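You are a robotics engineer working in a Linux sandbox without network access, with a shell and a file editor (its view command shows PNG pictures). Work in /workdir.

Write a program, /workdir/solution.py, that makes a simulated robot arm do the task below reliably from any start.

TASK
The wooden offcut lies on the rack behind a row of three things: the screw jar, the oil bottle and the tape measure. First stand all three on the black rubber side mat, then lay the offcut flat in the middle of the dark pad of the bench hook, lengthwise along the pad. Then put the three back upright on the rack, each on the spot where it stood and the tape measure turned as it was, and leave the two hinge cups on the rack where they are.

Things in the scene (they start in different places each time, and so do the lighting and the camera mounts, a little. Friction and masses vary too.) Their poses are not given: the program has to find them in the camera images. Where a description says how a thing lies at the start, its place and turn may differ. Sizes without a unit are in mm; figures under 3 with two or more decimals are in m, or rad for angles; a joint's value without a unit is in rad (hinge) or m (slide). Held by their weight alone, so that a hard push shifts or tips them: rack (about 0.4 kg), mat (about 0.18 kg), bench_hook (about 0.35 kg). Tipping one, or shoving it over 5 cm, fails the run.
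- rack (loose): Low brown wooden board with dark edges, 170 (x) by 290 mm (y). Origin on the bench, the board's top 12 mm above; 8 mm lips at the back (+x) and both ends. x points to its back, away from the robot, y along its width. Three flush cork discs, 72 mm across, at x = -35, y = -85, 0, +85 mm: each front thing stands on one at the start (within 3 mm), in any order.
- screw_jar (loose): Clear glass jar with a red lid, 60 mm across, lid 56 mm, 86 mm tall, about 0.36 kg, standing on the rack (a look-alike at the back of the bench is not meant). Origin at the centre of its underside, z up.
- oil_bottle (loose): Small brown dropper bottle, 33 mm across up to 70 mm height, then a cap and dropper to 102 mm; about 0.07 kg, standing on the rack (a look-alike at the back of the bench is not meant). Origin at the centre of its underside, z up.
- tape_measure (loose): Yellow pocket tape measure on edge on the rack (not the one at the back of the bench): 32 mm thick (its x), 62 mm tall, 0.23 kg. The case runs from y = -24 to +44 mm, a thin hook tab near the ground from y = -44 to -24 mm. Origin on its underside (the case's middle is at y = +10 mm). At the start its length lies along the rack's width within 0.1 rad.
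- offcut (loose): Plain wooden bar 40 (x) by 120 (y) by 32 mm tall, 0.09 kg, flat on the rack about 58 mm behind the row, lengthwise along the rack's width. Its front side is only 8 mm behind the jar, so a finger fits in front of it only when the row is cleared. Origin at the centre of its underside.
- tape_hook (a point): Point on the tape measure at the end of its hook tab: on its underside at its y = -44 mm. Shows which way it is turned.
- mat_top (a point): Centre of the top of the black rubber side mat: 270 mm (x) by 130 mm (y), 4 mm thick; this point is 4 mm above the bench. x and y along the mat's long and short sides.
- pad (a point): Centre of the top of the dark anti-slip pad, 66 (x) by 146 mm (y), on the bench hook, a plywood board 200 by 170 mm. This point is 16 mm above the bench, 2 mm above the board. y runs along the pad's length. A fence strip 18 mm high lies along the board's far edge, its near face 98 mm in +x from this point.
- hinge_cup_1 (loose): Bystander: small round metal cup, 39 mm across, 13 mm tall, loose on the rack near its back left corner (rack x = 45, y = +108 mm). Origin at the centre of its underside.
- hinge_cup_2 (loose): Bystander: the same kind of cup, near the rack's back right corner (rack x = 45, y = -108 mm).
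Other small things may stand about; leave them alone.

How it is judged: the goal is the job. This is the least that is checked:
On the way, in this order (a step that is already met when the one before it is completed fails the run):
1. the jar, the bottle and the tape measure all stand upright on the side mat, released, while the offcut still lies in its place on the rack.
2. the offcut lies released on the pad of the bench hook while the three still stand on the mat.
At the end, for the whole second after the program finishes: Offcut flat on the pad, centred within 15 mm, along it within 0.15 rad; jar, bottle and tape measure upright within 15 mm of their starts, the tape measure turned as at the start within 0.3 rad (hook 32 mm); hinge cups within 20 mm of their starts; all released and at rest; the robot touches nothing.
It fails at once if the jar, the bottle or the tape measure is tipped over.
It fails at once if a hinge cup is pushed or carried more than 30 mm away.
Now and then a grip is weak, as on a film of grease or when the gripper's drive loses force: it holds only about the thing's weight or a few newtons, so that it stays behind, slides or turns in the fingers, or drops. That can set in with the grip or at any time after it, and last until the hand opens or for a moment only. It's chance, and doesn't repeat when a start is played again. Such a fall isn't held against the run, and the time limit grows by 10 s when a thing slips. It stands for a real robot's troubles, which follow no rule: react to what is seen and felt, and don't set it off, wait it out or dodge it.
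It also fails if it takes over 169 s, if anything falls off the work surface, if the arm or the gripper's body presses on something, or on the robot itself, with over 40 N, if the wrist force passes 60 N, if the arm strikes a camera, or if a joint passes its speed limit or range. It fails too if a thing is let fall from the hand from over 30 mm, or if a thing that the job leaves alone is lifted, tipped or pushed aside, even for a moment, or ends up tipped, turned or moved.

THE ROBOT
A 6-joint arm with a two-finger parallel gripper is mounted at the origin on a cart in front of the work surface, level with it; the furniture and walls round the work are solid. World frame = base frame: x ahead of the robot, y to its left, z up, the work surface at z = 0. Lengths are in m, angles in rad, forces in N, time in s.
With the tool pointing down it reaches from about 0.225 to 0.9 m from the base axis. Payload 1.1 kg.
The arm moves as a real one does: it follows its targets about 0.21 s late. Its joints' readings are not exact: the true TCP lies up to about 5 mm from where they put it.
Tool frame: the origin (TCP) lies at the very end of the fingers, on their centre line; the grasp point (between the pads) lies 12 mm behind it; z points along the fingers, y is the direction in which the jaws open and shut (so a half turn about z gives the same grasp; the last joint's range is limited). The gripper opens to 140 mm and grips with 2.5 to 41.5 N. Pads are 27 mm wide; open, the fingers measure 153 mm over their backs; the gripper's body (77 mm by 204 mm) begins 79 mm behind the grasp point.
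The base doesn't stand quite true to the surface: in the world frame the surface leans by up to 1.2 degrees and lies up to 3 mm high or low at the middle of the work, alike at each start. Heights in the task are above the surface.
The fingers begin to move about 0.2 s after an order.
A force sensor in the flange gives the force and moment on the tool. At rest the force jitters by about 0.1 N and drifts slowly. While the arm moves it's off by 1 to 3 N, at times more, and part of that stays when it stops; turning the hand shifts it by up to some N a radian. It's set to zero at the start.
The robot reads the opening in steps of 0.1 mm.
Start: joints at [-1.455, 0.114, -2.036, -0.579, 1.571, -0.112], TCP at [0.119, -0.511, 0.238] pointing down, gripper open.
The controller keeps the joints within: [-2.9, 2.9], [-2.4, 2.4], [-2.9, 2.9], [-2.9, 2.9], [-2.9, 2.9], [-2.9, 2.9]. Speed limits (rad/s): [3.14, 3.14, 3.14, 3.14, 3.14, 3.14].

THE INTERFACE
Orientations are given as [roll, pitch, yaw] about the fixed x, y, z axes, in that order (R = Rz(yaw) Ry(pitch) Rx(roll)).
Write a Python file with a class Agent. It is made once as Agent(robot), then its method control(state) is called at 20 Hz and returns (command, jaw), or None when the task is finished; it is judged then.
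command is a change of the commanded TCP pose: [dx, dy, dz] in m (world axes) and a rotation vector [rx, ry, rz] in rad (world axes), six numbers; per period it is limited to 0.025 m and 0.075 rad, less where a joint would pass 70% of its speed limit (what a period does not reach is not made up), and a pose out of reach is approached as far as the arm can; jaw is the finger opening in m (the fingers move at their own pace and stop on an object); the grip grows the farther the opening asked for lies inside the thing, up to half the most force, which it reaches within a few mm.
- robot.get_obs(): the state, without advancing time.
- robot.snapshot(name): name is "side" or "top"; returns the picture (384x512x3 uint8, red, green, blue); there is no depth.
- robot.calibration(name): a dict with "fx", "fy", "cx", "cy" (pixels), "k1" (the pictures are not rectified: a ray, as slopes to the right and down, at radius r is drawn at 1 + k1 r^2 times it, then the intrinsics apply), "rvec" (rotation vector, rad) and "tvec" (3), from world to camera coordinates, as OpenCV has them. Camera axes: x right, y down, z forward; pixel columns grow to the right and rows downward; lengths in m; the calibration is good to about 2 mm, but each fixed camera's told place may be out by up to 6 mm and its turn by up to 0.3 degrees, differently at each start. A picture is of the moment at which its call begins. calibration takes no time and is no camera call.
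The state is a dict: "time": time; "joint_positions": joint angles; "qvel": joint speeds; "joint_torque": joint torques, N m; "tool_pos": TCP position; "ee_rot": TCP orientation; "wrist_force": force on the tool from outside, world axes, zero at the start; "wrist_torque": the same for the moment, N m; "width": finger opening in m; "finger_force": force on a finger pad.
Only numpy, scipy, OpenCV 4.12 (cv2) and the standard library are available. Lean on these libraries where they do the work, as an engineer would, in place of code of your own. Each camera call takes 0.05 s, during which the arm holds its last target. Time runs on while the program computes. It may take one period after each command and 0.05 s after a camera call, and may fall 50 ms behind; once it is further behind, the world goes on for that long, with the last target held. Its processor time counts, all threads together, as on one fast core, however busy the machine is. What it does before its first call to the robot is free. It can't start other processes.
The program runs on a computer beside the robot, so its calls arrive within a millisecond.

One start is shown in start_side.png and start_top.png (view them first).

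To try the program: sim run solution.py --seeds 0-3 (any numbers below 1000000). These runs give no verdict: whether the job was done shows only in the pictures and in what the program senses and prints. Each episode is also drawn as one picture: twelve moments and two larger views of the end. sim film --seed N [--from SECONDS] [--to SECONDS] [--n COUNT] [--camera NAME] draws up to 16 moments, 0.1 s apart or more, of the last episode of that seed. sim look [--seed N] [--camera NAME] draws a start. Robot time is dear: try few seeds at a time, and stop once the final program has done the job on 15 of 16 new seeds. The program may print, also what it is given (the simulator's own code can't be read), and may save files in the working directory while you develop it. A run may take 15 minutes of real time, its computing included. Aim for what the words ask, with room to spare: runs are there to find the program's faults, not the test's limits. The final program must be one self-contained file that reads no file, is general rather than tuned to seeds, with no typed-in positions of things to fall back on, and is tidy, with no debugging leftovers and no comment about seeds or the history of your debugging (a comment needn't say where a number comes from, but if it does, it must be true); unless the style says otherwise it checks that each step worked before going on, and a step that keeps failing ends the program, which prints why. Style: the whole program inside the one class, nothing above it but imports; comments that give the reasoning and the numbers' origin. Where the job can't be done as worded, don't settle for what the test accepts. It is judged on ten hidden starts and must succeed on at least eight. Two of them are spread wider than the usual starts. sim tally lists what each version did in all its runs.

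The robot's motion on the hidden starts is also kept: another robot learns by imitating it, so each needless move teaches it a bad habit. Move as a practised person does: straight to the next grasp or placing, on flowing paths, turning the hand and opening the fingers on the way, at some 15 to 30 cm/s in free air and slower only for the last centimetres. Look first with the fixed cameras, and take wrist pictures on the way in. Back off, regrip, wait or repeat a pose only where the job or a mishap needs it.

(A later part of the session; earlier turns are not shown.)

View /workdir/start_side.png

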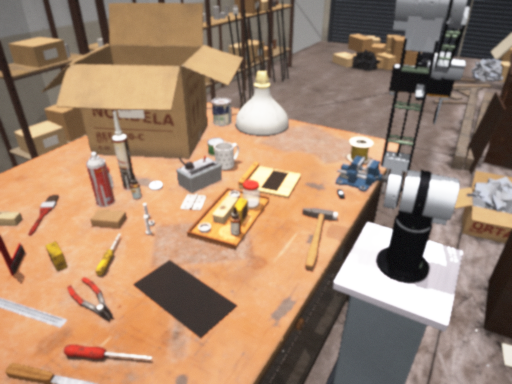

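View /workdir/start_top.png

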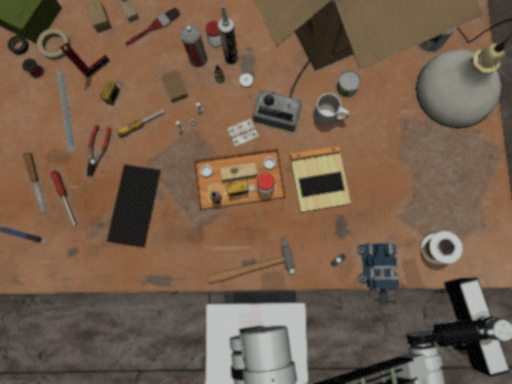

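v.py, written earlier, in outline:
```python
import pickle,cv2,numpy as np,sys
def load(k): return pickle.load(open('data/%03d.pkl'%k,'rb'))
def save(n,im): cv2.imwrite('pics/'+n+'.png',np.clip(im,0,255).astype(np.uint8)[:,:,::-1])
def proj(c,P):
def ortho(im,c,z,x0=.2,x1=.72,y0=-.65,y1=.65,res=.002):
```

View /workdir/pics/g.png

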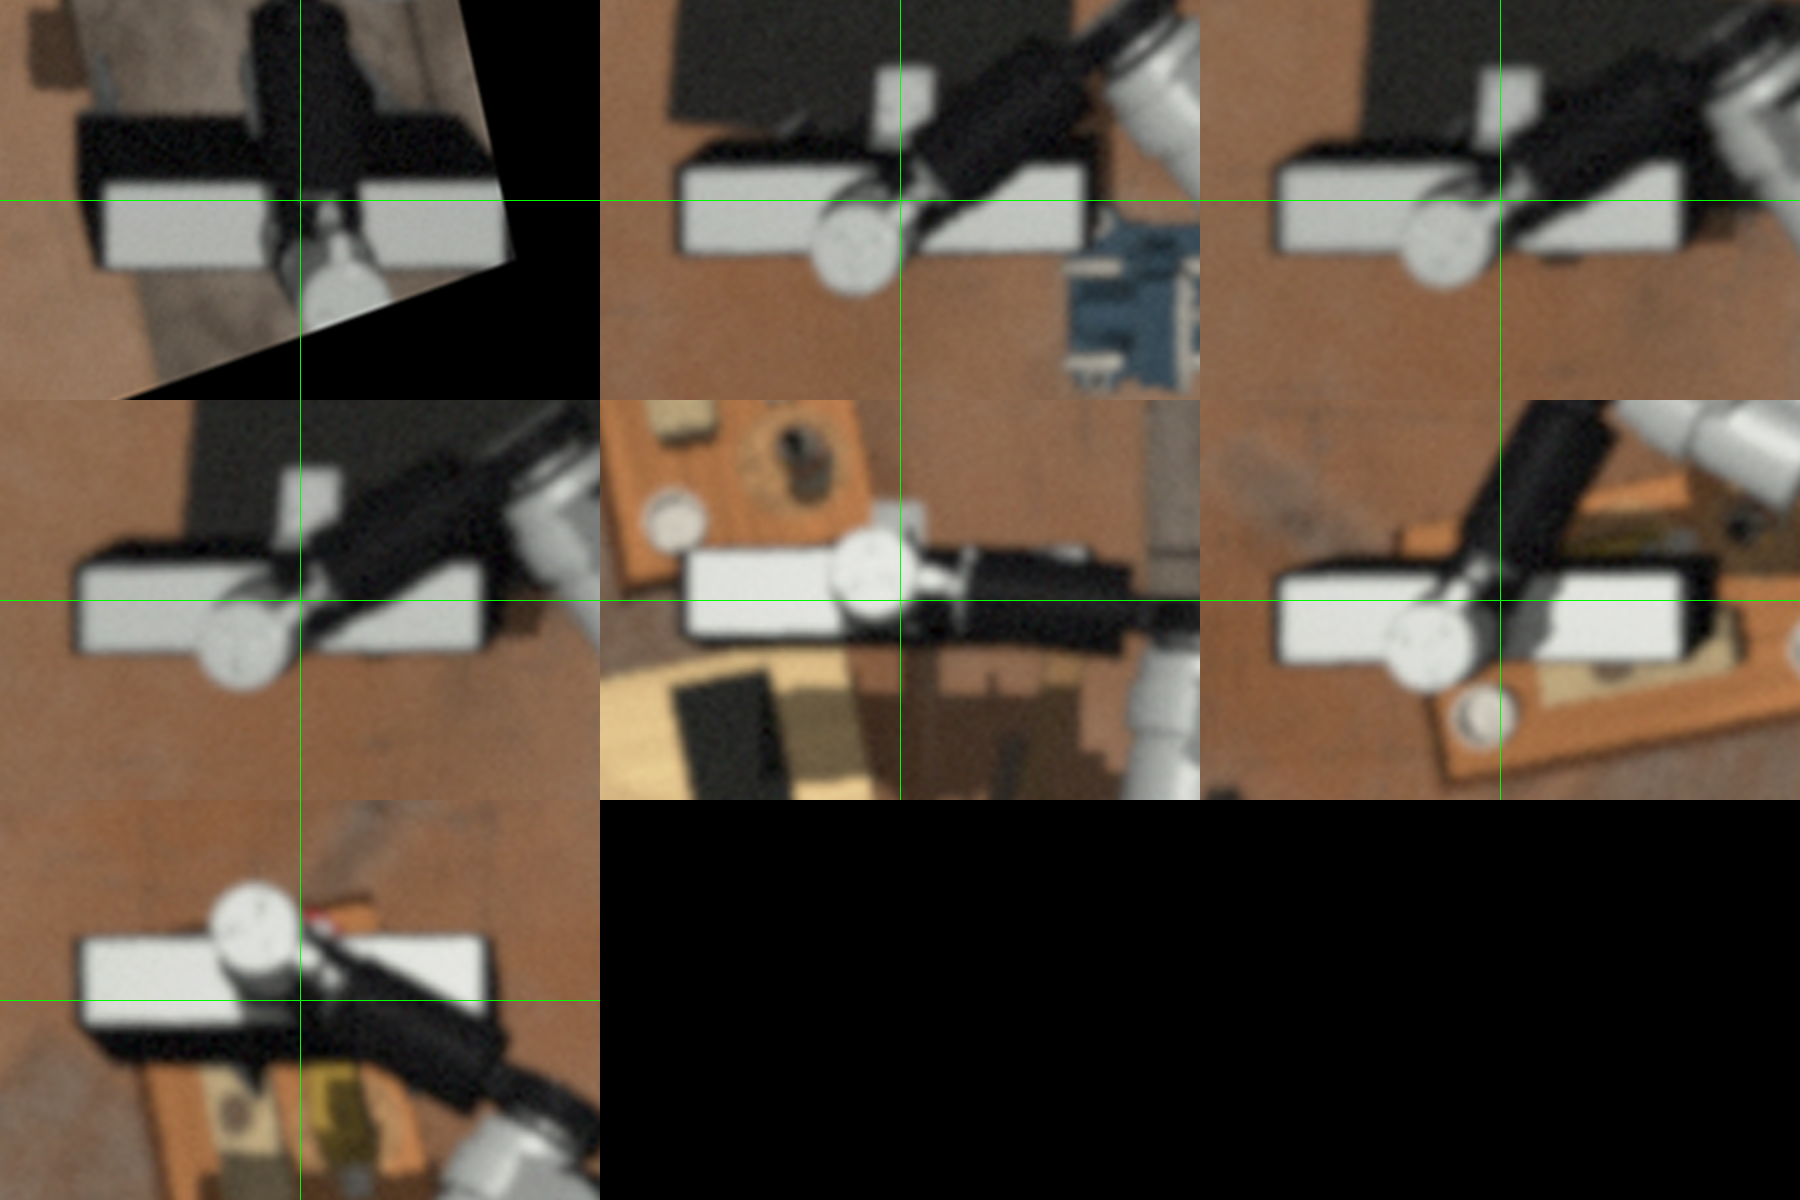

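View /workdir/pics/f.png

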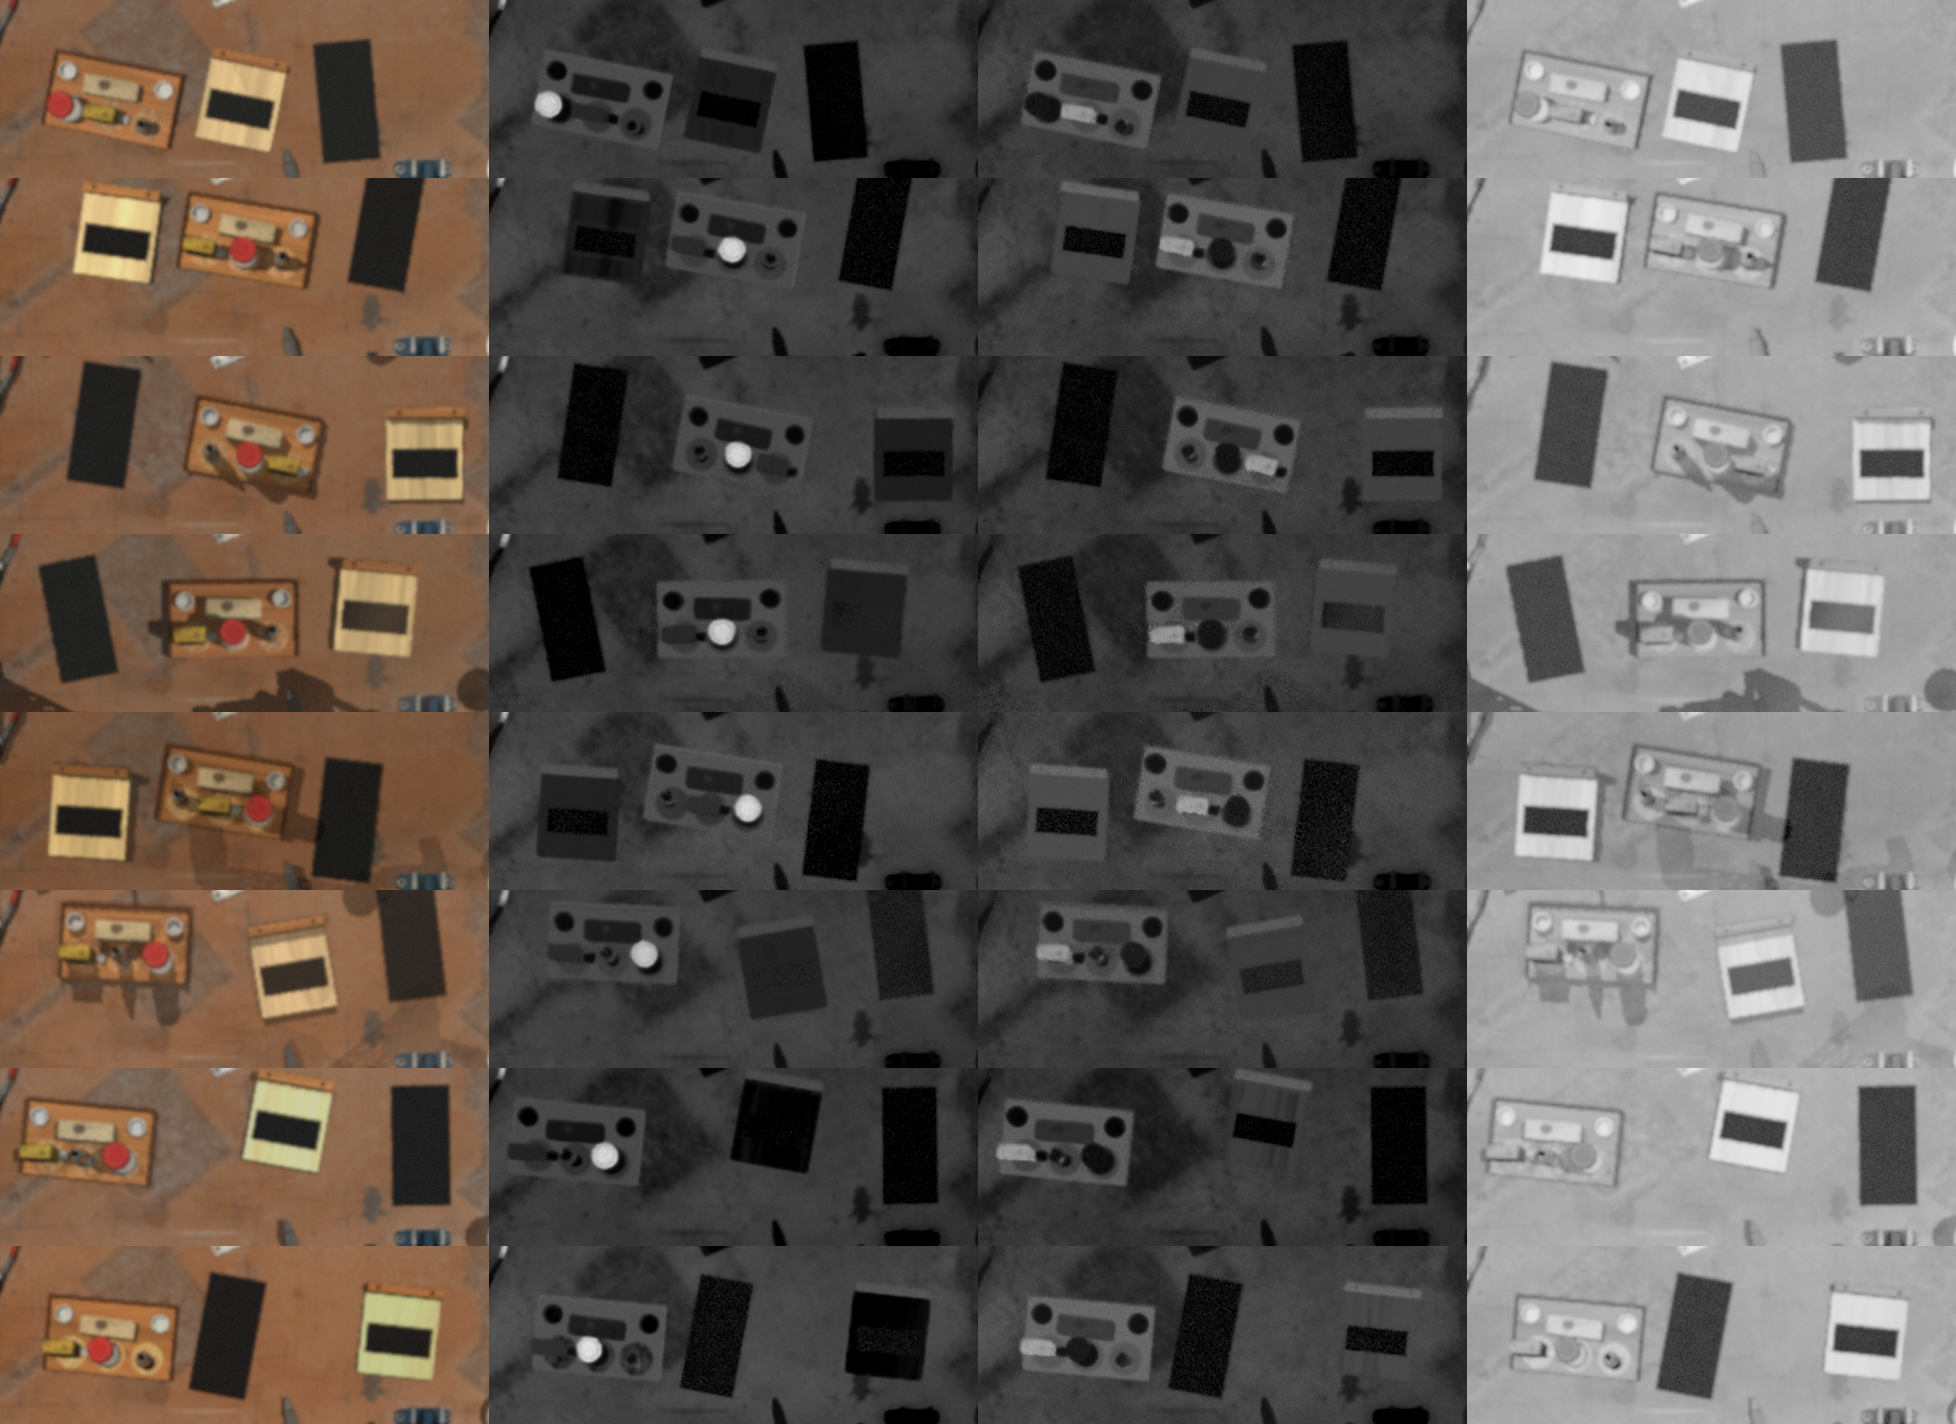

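```bash
cd /workdir; cat > per.py <<'E'
import cv2, numpy as np
from scipy.spatial.transform import Rotation
class Per:
    def __init__(self, cal):
        self.lens = np.array([[cal['fx'], 0, cal['cx']], [0, cal['fy'], cal['cy']], [0, 0, 1]])
        self.rectify = cv2.initUndistortRectifyMap(self.lens, np.array([cal['k1'], 0, 0, 0]), None, self.lens, (512, 384), cv2.CV_32FC1)
        turn = Rotation.from_rotvec(cal['rvec']).as_matrix()
        self.eye = -turn.T @ cal['tvec']
        self.ray = self.lens @ turn
    def maps(self, im):
        im = cv2.remap(im.astype(np.float32), *self.rectify, cv2.INTER_LINEAR)
        r, g, b = np.log(im + 8).transpose(2, 0, 1)
        return dict(rgb=im, grey=im.mean(2), blue=im[...,2], light=(r+g+b)/3, red=r-g, yellow=g-b, pale=b-r, wood=np.clip(b-r,-1,-.4))
    @staticmethod
    def rot(a): return np.array([[np.cos(a), -np.sin(a)], [np.sin(a), np.cos(a)]])
    def plan_view(self, im, pose, z, half, step):
        n = np.round(np.asarray(half) / step).astype(int)
        ax = self.rot(pose[2]) * step
        H = np.zeros((3, 3)); H[:2, 0] = ax[:, 1]; H[:2, 1] = ax[:, 0]
        H[:, 2] = np.r_[pose[:2] - ax @ n, z] - self.eye
        return cv2.warpPerspective(im, self.ray @ H, (2*n[1]+1, 2*n[0]+1), flags=cv2.INTER_LINEAR | cv2.WARP_INVERSE_MAP, borderMode=cv2.BORDER_REPLICATE)
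    def draw(self, model, pose, base, step):
        _, z, half, parts = model
        n = np.round(np.asarray(half) / (step*1000)).astype(int)
        grid = np.mgrid[-n[0]:n[0]+1, -n[1]:n[1]+1].transpose(1, 2, 0) * step * 1000
        eye = (self.eye[:2] - pose[:2]) @ self.rot(pose[2]) * 1000
        above = (self.eye[2] - base) * 1000
        out = np.zeros(grid.shape[:2], np.float32)
        for shade, centre, size, z0, z1 in parts:
            for h in np.linspace(z0, z1, 1 + (z1 - z0) // 6):
                q = eye + (grid - eye) * (above - h) / (above - z) - centre
                d = np.linalg.norm(q, axis=2) - size / 2 if np.isscalar(size) else np.maximum(abs(q[...,0]) - size[0]/2, abs(q[...,1]) - size[1]/2)
                out += (shade - out) * np.clip(.5 - d / (step*1000), 0, 1)
        return cv2.GaussianBlur(out, (0, 0), .003 / step)
    def match(self, maps, model, pose, base, reach, turns, step):
        t = self.draw(model, pose, base, step)
        n = np.ceil(np.broadcast_to(reach, 2) / step).astype(int)
        half = (np.array(t.shape) // 2 + n) * step
        res=[]
        for a in turns:
            p = pose + [0, 0, a]
            s = cv2.matchTemplate(self.plan_view(maps[model[0]], p, base + model[1]/1000, half, step), t, cv2.TM_CCOEFF_NORMED)
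            ij = np.unravel_index(s.argmax(), s.shape)
            p[:2] += self.rot(p[2]) @ (ij - n) * step
            res.append((s.max(), p))
        return max(res, key=lambda r: r[0])
    def find(self, maps, model, pose, base, reach, swing):
        pose=np.array(pose,float)
        _, pose = self.match(maps, model, pose, base, reach, np.linspace(-swing, swing, 1 + 2*int(np.ceil(swing/.08))), .004 if np.max(reach)>.03 else .002)
        s, pose = self.match(maps, model, pose, base, .004, np.linspace(-.06, .06, 13) if swing else [0], .001)
        return s, pose
M=dict(
 mat=('light',4,(150,80),[(-1,(0,0),(270,130),4,4)]),
 pad=('light',16,(58,84),[(-1,(0,0),(66,146),16,16)]),
 cups=('pale',20,(80,150),[(-.3,(0,0),(170,290),12,12),(1,(45,108),39,12,25),(1,(45,-108),39,12,25),(.4,(23,0),(40,120),44,44)]),
 rack=('light',20,(95,155),[(.2,(0,0),(170,290),12,12),(-1,(82,0),(6,290),12,20),(-1,(0,142),(170,6),12,20),(-1,(0,-142),(170,6),12,20),(.6,(45,108),39,25,25),(.6,(45,-108),39,25,25)]),
 jar=('red',86,(38,38),[(-.3,(0,0),60,0,70),(1,(0,0),56,74,86)]),
 tape=('yellow',62,(28,46),[(.4,(0,0),(32,68),0,60),(1,(0,0),(32,68),62,62)]),
 bottle=('pale',70,(30,30),[(.5,(0,0),33,0,60),(.2,(0,0),33,64,70),(1,(0,0),21,70,82),(1,(0,0),11,82,102)]),
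 offcut=('wood',32,(28,68),[(1,(0,0),(40,120),0,32)]),
)
E
cat > t.py <<'E'
from v import *; from per import *; import time
np.set_printoptions(precision=1,suppress=True,linewidth=200)
T=[];A=[]
for k in range(40):
    d=load(k);P=Per(d['ctop']);t0=time.time();m=P.maps(np.mean(d['top'][:2],0))
    c=(.53,0,0);rc=(.3,.65)
    sm,mat=P.find(m,M['mat'],c,0,rc,.56);sp,pad=P.find(m,M['pad'],c,0,rc,.56);sc,r0=P.find(m,M['cups'],c,0,rc,.56)
    sr,r=P.find(m,M['rack'],r0,0,.008,.04)
    loc=lambda p:np.r_[(p[:2]-r[:2])@P.rot(r[2])*1000,(p[2]-r[2])*100]
    at=lambda x,y:np.r_[r[:2]+P.rot(r[2])@(x,y),r[2]]
    sj,j=P.find(m,M['jar'],at(-.035,0),.012,(.012,.1),0);st,t=P.find(m,M['tape'],at(-.035,.01),.012,(.012,.1),.16)
    sl=-(round(loc(j)[1]/85)+round((loc(t)[1]-10)/85))
    sb,b=P.find(m,M['bottle'],at(-.035,.085*sl),.012,.008,0);so,o=P.find(m,M['offcut'],at(.023,0),.012,(.012,.025),.16)
    f=lambda p,o=0:(lambda l:l-[-35,round((l[1]-o)/85)*85+o,0])(loc(p))
    print(k,'%.2f'%(time.time()-t0),(np.array([sm,sp,sc,sr,sj,st,sb,so])*100).astype(int),loc(r0),f(j)[:2],f(t,10),f(b)[:2],loc(o))
    A.append(np.r_[f(j)[:2],f(t,10),f(b)[:2],loc(o),mat*100,pad*100,r*100])
    T.append(P.plan_view(m['rgb'],r,.02,(.1,.16),.001)[::-1,::-1])
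A=np.array(A);print(A.mean(0),A.std(0),A.min(0),A.max(0),sep='\n')
save('m',cv2.resize(np.mean(T,0),None,fx=3,fy=3))
E
python3 t.py
```

View /workdir/pics/m.png

```text
0 0.20 [98 97 71 70 97 89 89 99] [-2.  2.  0.] [-5.  5.] [-4. -1.  2.] [-12.  -5.] [22.  5.  1.]
1 0.20 [98 97 76 66 96 86 92 98] [-2. -2.  0.] [-3. -6.] [-5.  -1.7 12. ] [-12.  -1.] [21.3 -4.1  4. ]
2 0.20 [98 97 78 66 97 90 86 99] [-4. -1.  0.] [-2.  0.] [-4.3  3.7 11. ] [-12.  -0.] [21. -0.  1.]
3 0.19 [98 97 75 56 95 89 90 90] [-5.  2.  0.] [-4.  2.] [-4.9  4.7 -4. ] [-9.  5.] [22.  2. -4.]
4 0.19 [97 96 78 64 97 90 93 98] [-4.  1. -1.] [-1.  1.] [-2.  1. -2.] [-8.  1.] [21.  1. -3.]
5 0.19 [97 96 73 63 95 90 76 97] [-4.  1. -1.] [-3.  2.] [-3.  0.  0.] [-12.  -4.] [20.4  5.2 -4. ]
6 0.20 [98 98 75 59 96 90 87 96] [-4.  2.  1.] [-4.  1.] [-3.  2. -2.] [-6. -2.] [24.  2.  3.]
7 0.20 [98 97 71 62 95 92 88 98] [-3.  2.  0.] [-4.  2.] [ -2.9   1.2 -10. ] [-6. -2.] [22.  6.  1.]
8 0.20 [98 97 72 60 95 89 88 96] [-4.  1. -1.] [-1.  3.] [-6.  2.  1.] [-10.   2.] [22.  6.  0.]
9 0.20 [98 97 78 70 97 89 91 97] [-4. -1. -1.] [-4.  1.] [-5.6  2.2 -8. ] [-7. -0.] [21. -1.  0.]
10 0.20 [97 97 75 69 95 96 82 97] [-5.  1.  0.] [-2.  1.] [-4.  1.  1.] [ -7. -12.] [19.  4.  2.]
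11 0.20 [99 97 75 52 95 90 91 94] [-3. -0.  0.] [-2.  4.] [-4.  5. -5.] [-8.  1.] [22.  3. -3.]
12 0.20 [98 96 70 65 97 89 89 98] [-2.  2.  0.] [-3.  3.] [ -2.    3.3 -14. ] [-8.  6.] [23.  3.  3.]
13 0.20 [98 98 69 65 97 90 70 98] [-5.  1.  0.] [-3.  6.] [-4.  4. -3.] [-12.  -1.] [19.  4. -4.]
14 0.20 [98 97 74 64 97 89 90 98] [-2.  0. -1.] [-2. -4.] [-4.  3. -5.] [-9. -8.] [22. -4.  2.]
15 0.20 [98 98 81 65 95 89 88 94] [-3. -1. -1.] [-4.  0.] [-2.8  1.1  3. ] [-5.  0.] [23. -0. -2.]
16 0.20 [98 97 76 57 97 89 83 99] [-3. -0.  1.] [1. 2.] [-4.  4.  1.] [-12.  -1.] [21. -1.  2.]
17 0.20 [98 97 70 54 95 91 89 95] [-4.  4.  0.] [-4.  1.] [-4.  3. -6.] [-2. -6.] [24.  3.  0.]
18 0.21 [97 96 74 65 94 86 71 89] [-3.  0.  0.] [-2. -0.] [-4.  3.  0.] [-12.  -6.] [24.  0.  0.]
19 0.20 [98 96 69 62 96 86 87 96] [-3. -3.  1.] [-2. -4.] [-3.  4.  5.] [-6.  5.] [24. -4. -1.]
20 0.20 [98 98 76 56 95 93 91 95] [-5.  -2.9  2. ] [-7. -3.] [-8.1 -3.   4. ] [-7. -2.] [20. -3. -3.]
21 0.20 [98 97 73 59 97 88 89 98] [-6.  2.  0.] [-5.  5.] [-5.8  2.5 -8. ] [-9. -2.] [20.  2.  2.]
22 0.20 [97 97 75 60 97 92 58 98] [-2.  3.  1.] [-5.  1.] [-6.3 -2.3 -2. ] [-12.  -7.] [22.  4.  1.]
23 0.20 [96 97 74 57 98 90 91 97] [-3.  2. -1.] [-2.  3.] [-5.5  5.6  5. ] [-3.  6.] [22.  1.  2.]
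24 0.19 [97 97 80 64 96 91 75 97] [-3.  1. -2.] [-4. -0.] [-5.8  4.8 -8. ] [-7. -1.] [22. -1. -1.]
25 0.19 [97 98 71 49 96 91 71 97] [-3.  2.  0.] [-1.  4.] [-0.  1.  2.] [-4. -3.] [25.  2.  2.]
26 0.20 [98 97 76 69 96 86 80 98] [-3.  -2.1  2. ] [-4. -3.] [-2.4  5.9 -3. ] [-12.   6.] [21. -2. -1.]
27 0.20 [98 96 73 57 95 90 88 93] [-3. -0.  1.] [-5.  3.] [-4.  1.  2.] [-6. -2.] [21.2  3.2 -4. ]
28 0.20 [97 96 77 70 95 90 93 96] [-2.  1.  1.] [-2. -1.] [-3.  2.  1.] [-6. -6.] [23.  1. -2.]
29 0.20 [98 97 70 48 95 84 63 88] [-2.  0. -2.] [-4. -2.] [-6.  4.  2.] [-12.   5.] [24.2 -1.9  5. ]
30 0.20 [98 96 73 61 95 92 85 98] [-5. -0.  0.] [-3.  0.] [-3. -2. -1.] [-8. -6.] [22.  4.  0.]
31 0.20 [98 97 66 49 97 87 83 98] [-2.  3. -1.] [-3.  3.] [-5. -1. -2.] [-12.  -5.] [22.  1.  2.]
32 0.20 [98 97 74 64 97 88 90 97] [-4. -1.  0.] [-3.  0.] [-8.2  2.4  7. ] [-9.  1.] [20. -2. -2.]
33 0.19 [98 97 70 61 97 93 73 97] [-3.  3.  0.] [-2.  1.] [-6.6 -2.3  8. ] [-8. -4.] [20.  4.  4.]
34 0.19 [98 98 82 66 95 89 84 97] [-5.  0. -1.] [-6. -1.] [-5.4  4.2 -3. ] [-12.   1.] [18.  2. -3.]
35 0.19 [98 98 75 60 95 90 89 92] [-3.   2.9 -2. ] [-4.  3.] [-7.   1.7  3. ] [-10.   1.] [24.  5. -4.]
36 0.19 [98 97 77 63 97 87 91 98] [-5. -1.  0.] [-5.  0.] [-5.  1.  3.] [-6.  1.] [21. -3. -3.]
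37 0.19 [98 98 76 56 97 90 88 97] [-3.  1. -1.] [ 1. -3.] [-2.1  0.9  6. ] [-4.  0.] [22.8 -2.  -4. ]
38 0.19 [98 97 78 68 96 88 76 97] [-4. -0.  1.] [-4. -1.] [-6.5  3.2  8. ] [-12.   3.] [22. -2.  1.]
39 0.19 [98 97 79 64 97 91 92 98] [-4.   1.1 -2. ] [-3.  1.] [-4.9  2.3 -3. ] [-7.  3.] [21.  1. -2.]
[-3.1  0.7 -4.4  1.9 -0.1 -8.5 -1.  21.8  1.1 -0.3 52.4 -1.8 -1.6 50.  -5.6 -1.6 52.5  6.  -4.5]
[ 1.6  2.6  1.7  2.3  5.6  2.9  4.2  1.5  2.9  2.6  4.4 28.7 12.7  4.7 25.2 10.9  4.  23.3 10.8]
[ -7.   -6.   -8.2  -3.  -14.  -12.  -12.   18.   -4.1  -4.   42.9 -43.8 -20.   39.1 -43.8 -20.   45.  -41.4 -20. ]
[ 1.   6.  -0.   5.9 12.  -2.   6.  25.   6.   5.  59.5 39.7 20.  58.9 39.9 19.  60.7 37.9 18. ]
```

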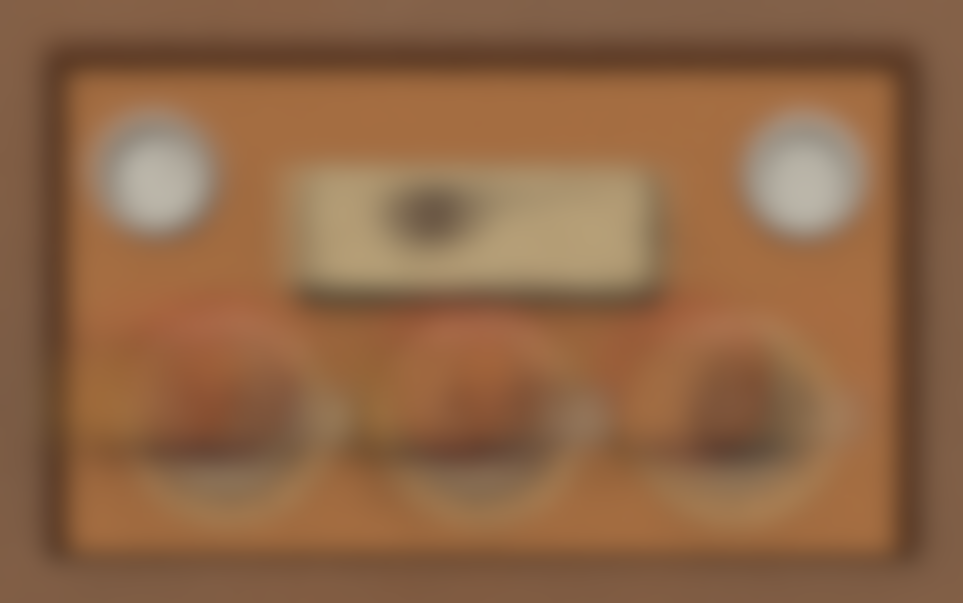

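```bash
cd /workdir; cat > t2.py <<'E'
from v import *; from per import *; import time
np.set_printoptions(precision=1,suppress=True,linewidth=200)
T=[];S=[];B=[]
for k in range(40):
    d=load(k);P=Per(d['ctop']);m=P.maps(np.mean(d['top'][:2],0))
    sc,r0=P.find(m,M['cups'],(.53,0,0),0,(.3,.65),.56)
    sr,r=P.find(m,M['rack'],r0,0,.008,.04); r[:2]-=P.rot(r[2])@(.003,0)
    loc=lambda p:np.r_[(p[:2]-r[:2])@P.rot(r[2])*1000,(p[2]-r[2])*100]
    at=lambda x,y:np.r_[r[:2]+P.rot(r[2])@(x,y),r[2]]
    sj,j=P.find(m,M['jar'],at(-.035,0),.012,(.012,.1),0);st,t=P.find(m,M['tape'],at(-.035,.01),.012,(.012,.1),.16)
    sl=-(round(loc(j)[1]/85)+round((loc(t)[1]-10)/85));b=at(-.035,.085*sl);B.append(b)
    z=cv2.resize(P.plan_view(m['rgb'],b,.107,(.045,.045),.001)[::-1,::-1]*1.5,(190,190));cv2.circle(z,(95,95),1,(0,255,0));T.append(z)
    u=proj(d['cside'],[[b[0],b[1],.06]])[0]
    S.append(cv2.resize(cv2.getRectSubPix(d['side'][0],(48,48),tuple(u)),(190,190),interpolation=cv2.INTER_CUBIC))
pickle.dump(B,open('B.pk','wb'))
T+=S
save('m',np.vstack([np.hstack(T[i*10:i*10+10]) for i in range(8)]))
E
python3 t2.py
```

View /workdir/pics/m.png

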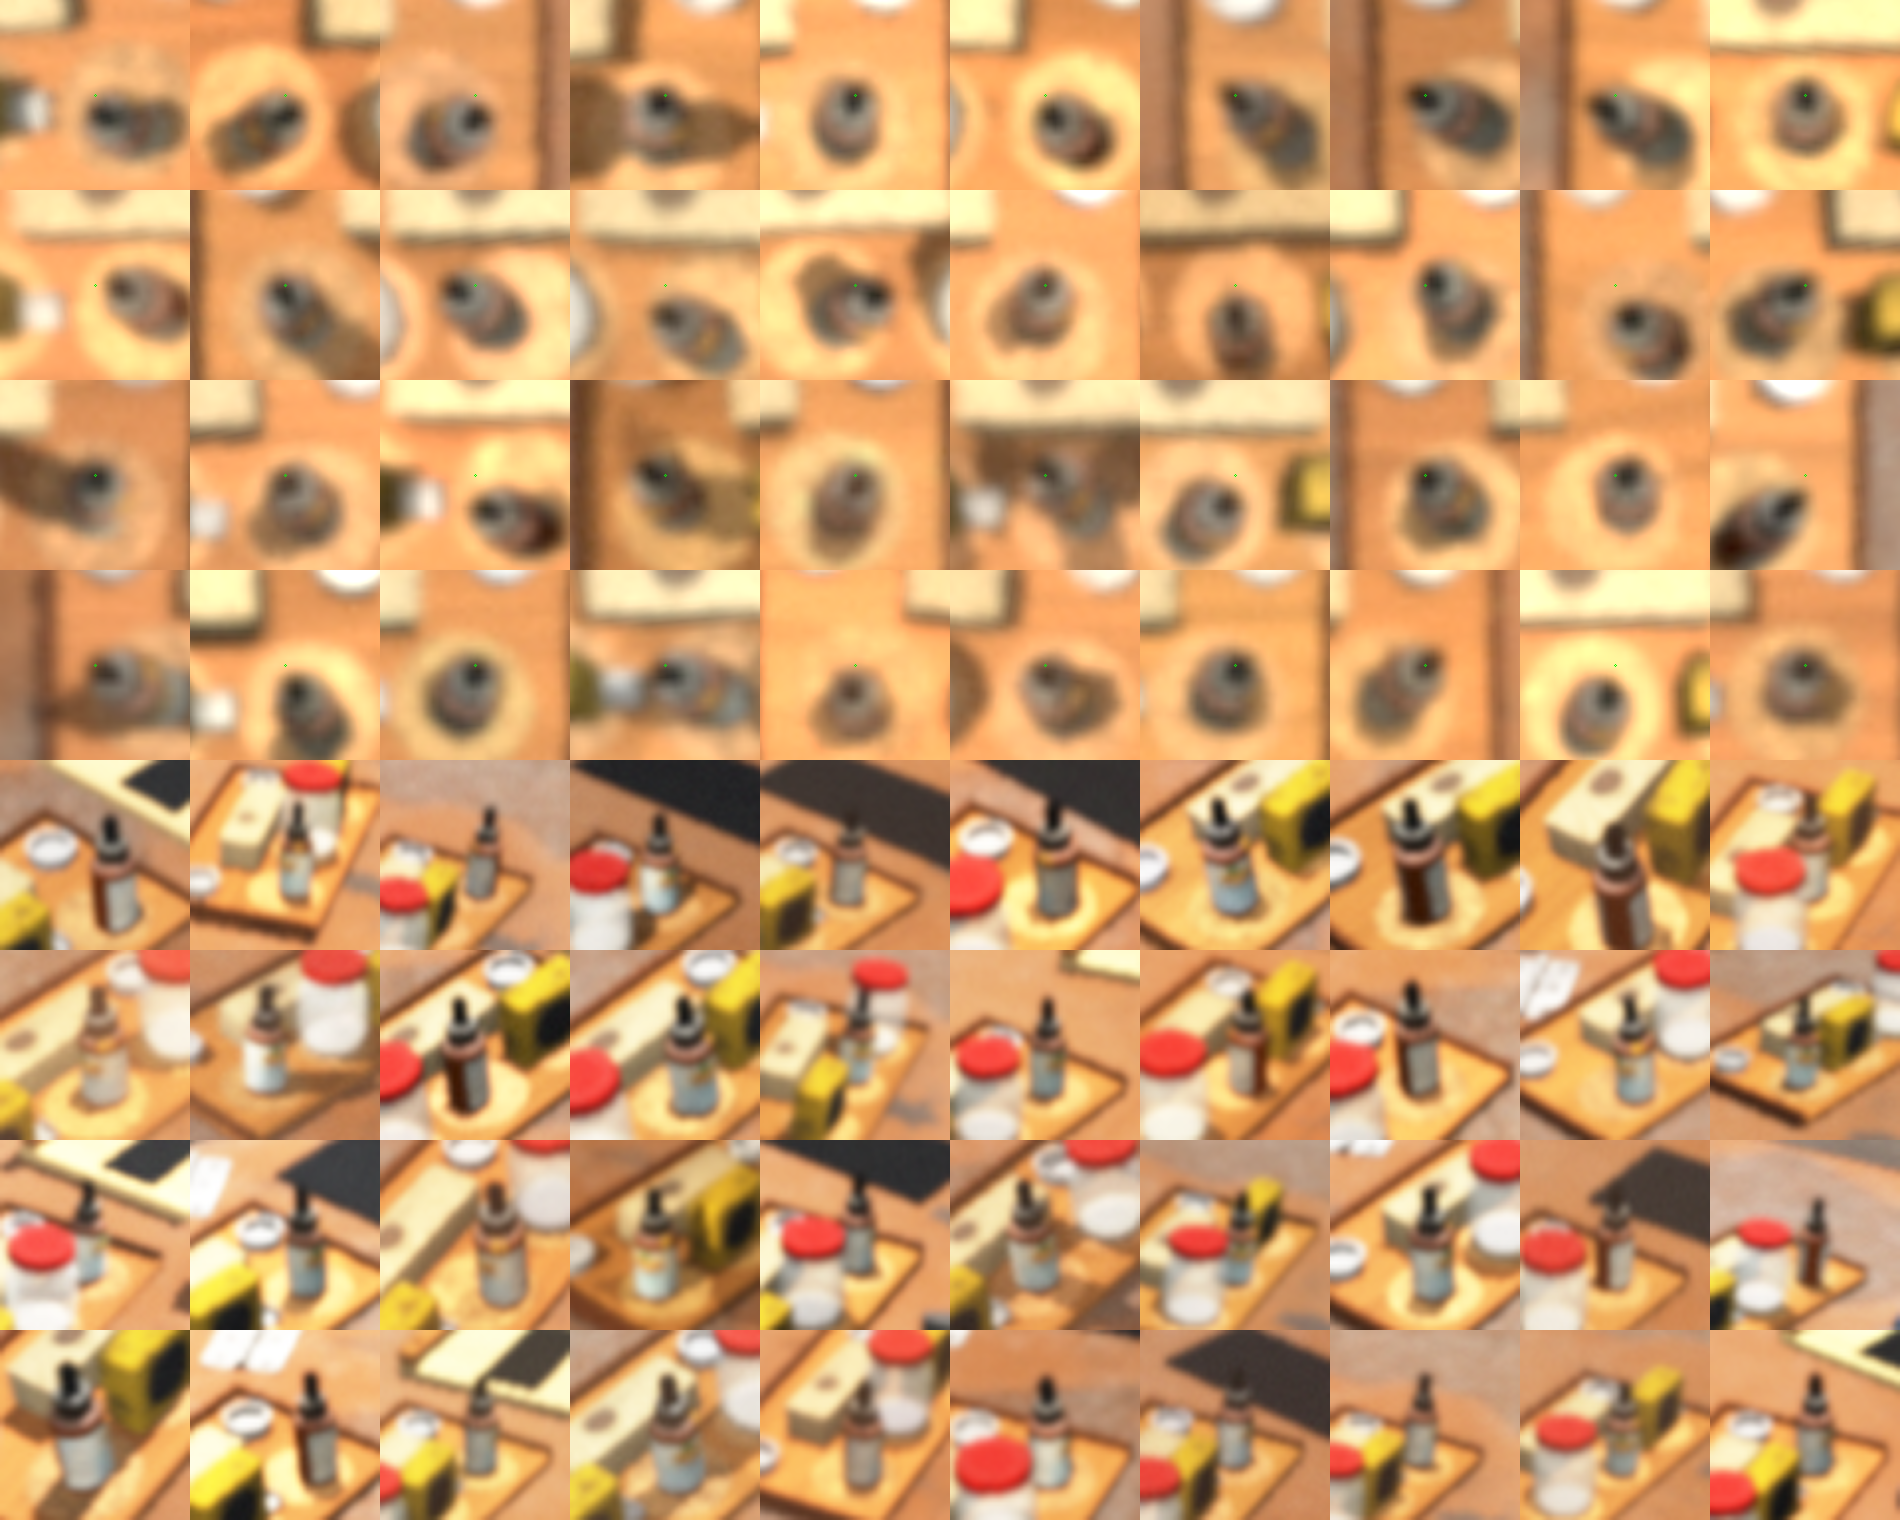

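```bash
cd /workdir; cat > t3.py <<'E'
from v import *; from per import *; import time
np.set_printoptions(precision=1,suppress=True,linewidth=200)
B=pickle.load(open('B.pk','rb'))
log,pics,cal=pickle.load(open('exp1.pk','rb'));P=Per(cal['top'])
mA=('light',90,(22,22),[(-.7,(0,0),33,0,66),(-.5,(0,0),31,68,68),(-.7,(0,0),21,70,82),(-.35,(0,0),21,83,83),(-1.3,(0,0),10,86,102)])
mB=('red',70,(30,30),[(-.7,(0,0),33,0,60),(-.4,(0,0),33,62,68),(-1,(0,0),21,70,82),(-1,(0,0),10,86,102)])
mC=('yellow',70,(30,30),[(-1,(0,0),33,0,68),(-1,(0,0),21,70,82),(-1,(0,0),10,86,102)])
mD=('pale',70,(30,30),[(.7,(0,0),33,0,68),(1,(0,0),21,70,82),(1,(0,0),10,86,102)])
for st,a,b in pics[:5]: print(st['time'],(P.find(P.maps(a),mA,B[0],.012,.025,0)[1]-B[0])*1000)
T=[]
for k in range(40):
    d=load(k);P=Per(d['ctop']);m=P.maps(np.mean(d['top'][:2],0));b=B[k]
    R=[P.find(m,mm,b,.012,.024,0) for mm in (mA,mB,mC,mD)]
    print(k,*['%.2f %s'%(s,((p-b)[:2]@P.rot(b[2])*1000).round()) for s,p in R],sep='\t')
    z=cv2.resize(P.plan_view(m['rgb'],R[0][1],.107,(.045,.045),.001)[::-1,::-1]*1.5,(190,190));cv2.circle(z,(95,95),1,(0,255,0));T.append(z)
save('m',np.vstack([np.hstack(T[i*10:i*10+10]) for i in range(4)]))
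E
python3 t3.py
```

View /workdir/pics/m.png

```text
0.0 [-11.   -3.9   0. ]
3.1 [-11.   -3.9   0. ]
5.2 [-11.   -3.9   0. ]
7.0 [-11.   -3.9   0. ]
47.2 [-11.   -3.9   0. ]
0	0.91 [-10.  -6.]	0.89 [-11.  -5.]	0.92 [-11.  -5.]	0.92 [-11.  -6.]
1	0.92 [-10.   1.]	0.88 [-10.  -1.]	0.90 [-9. -1.]	0.91 [-10.  -1.]
2	0.94 [-12.   0.]	0.87 [-11.   0.]	0.86 [-11.  -2.]	0.88 [-11.  -1.]
3	0.75 [-6. -2.]	0.89 [-6.  5.]	0.88 [-4.  7.]	0.91 [-6.  6.]
4	0.95 [-2.  0.]	0.88 [-5. -0.]	0.94 [-3.  0.]	0.94 [-5.  1.]
5	0.94 [-11.  -4.]	0.58 [1. 6.]	0.85 [-7.  0.]	0.76 [-6.  0.]
6	0.95 [-3. -2.]	0.86 [-2. -1.]	0.90 [-1.  0.]	0.89 [-2. -1.]
7	0.86 [-1. -0.]	0.89 [-2. -1.]	0.94 [-2. -0.]	0.92 [-3. -2.]
8	0.73 [-9.  2.]	0.87 [-6.  4.]	0.93 [-7.  3.]	0.91 [-7.  3.]
9	0.95 [-3.  0.]	0.73 [-4. -2.]	0.89 [-3.  1.]	0.89 [-4.  0.]
10	0.95 [ -2. -13.]	0.59 [-5. -9.]	0.81 [ -3. -11.]	0.80 [ -4. -11.]
11	0.93 [-5. -1.]	0.89 [-5.  1.]	0.91 [-5.  1.]	0.91 [-5.  1.]
12	0.83 [-4.  9.]	0.87 [-4.  7.]	0.89 [-4.  8.]	0.90 [-5.  7.]
13	0.92 [-15.  -1.]	0.85 [-16.  -1.]	0.88 [-15.   0.]	0.88 [-16.  -1.]
14	0.79 [-3. -7.]	0.88 [-6. -8.]	0.91 [-5. -9.]	0.92 [-6. -8.]
15	0.91 [-2.  2.]	0.80 [-1. -2.]	0.89 [1. 1.]	0.88 [-1. -0.]
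16	0.95 [-16.  -1.]	0.83 [-13.  -1.]	0.90 [-13.  -1.]	0.91 [-13.  -1.]
17	0.92 [-0. -5.]	0.88 [ 1. -6.]	0.91 [ 1. -5.]	0.91 [-0. -6.]
18	0.94 [-16.  -8.]	0.82 [-16.  -6.]	0.87 [-13.  -6.]	0.87 [-15.  -6.]
19	0.94 [-3.  5.]	0.86 [-3.  4.]	0.89 [-1.  4.]	0.89 [-3.  5.]
20	0.72 [-1.  4.]	0.91 [-5. -2.]	0.91 [-4. -1.]	0.92 [-5. -1.]
21	0.87 [-6.  1.]	0.86 [-5. -1.]	0.87 [-5. -1.]	0.89 [-6. -1.]
22	0.92 [-17.  -6.]	0.54 [-17.  -6.]	0.75 [-16.  -8.]	0.73 [-16.  -7.]
23	0.79 [1. 4.]	0.83 [-1.  6.]	0.92 [1. 8.]	0.91 [-0.  7.]
24	0.95 [-6. -2.]	0.70 [ 8. -9.]	0.91 [-5. -1.]	0.79 [-1. -2.]
25	0.78 [15. 24.]	0.66 [-3. -3.]	0.69 [ 1. -3.]	0.70 [-2. -4.]
26	0.95 [-14.   5.]	0.88 [-14.   5.]	0.88 [-12.   4.]	0.90 [-14.   5.]
27	0.94 [-3. -1.]	0.85 [-2. -1.]	0.88 [-2. -1.]	0.89 [-3. -2.]
28	0.93 [-1. -6.]	0.92 [-2. -6.]	0.93 [-1. -6.]	0.94 [-2. -6.]
29	0.90 [-15.   7.]	0.55 [-12.  -4.]	0.80 [-11.   1.]	0.73 [-13.   3.]
30	0.56 [-15.  26.]	0.88 [-4. -6.]	0.89 [-4. -5.]	0.89 [-4. -5.]
31	0.94 [-15.  -5.]	0.85 [-12.  -6.]	0.90 [-12.  -5.]	0.90 [-13.  -6.]
32	0.95 [-4. -0.]	0.77 [-5. -1.]	0.92 [-3. -0.]	0.91 [-5.  1.]
33	0.77 [-6.  2.]	0.74 [-6. -4.]	0.71 [-5. -5.]	0.72 [-6. -5.]
34	0.93 [-13.   3.]	0.80 [-13.   0.]	0.93 [-12.   2.]	0.92 [-13.   1.]
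35	0.93 [-5. -3.]	0.87 [-6.  1.]	0.86 [-4.  2.]	0.89 [-6.  1.]
36	0.97 [-3. -2.]	0.92 [-3. -1.]	0.91 [-1. -0.]	0.93 [-3.  0.]
37	0.94 [-0. -1.]	0.87 [-1. -1.]	0.94 [-0. -1.]	0.92 [-1.  0.]
38	0.97 [-15.   3.]	0.82 [-15.   2.]	0.89 [-14.   3.]	0.90 [-15.   3.]
39	0.89 [-3. -3.]	0.82 [-4.  2.]	0.93 [-1.  2.]	0.92 [-3.  2.]
```

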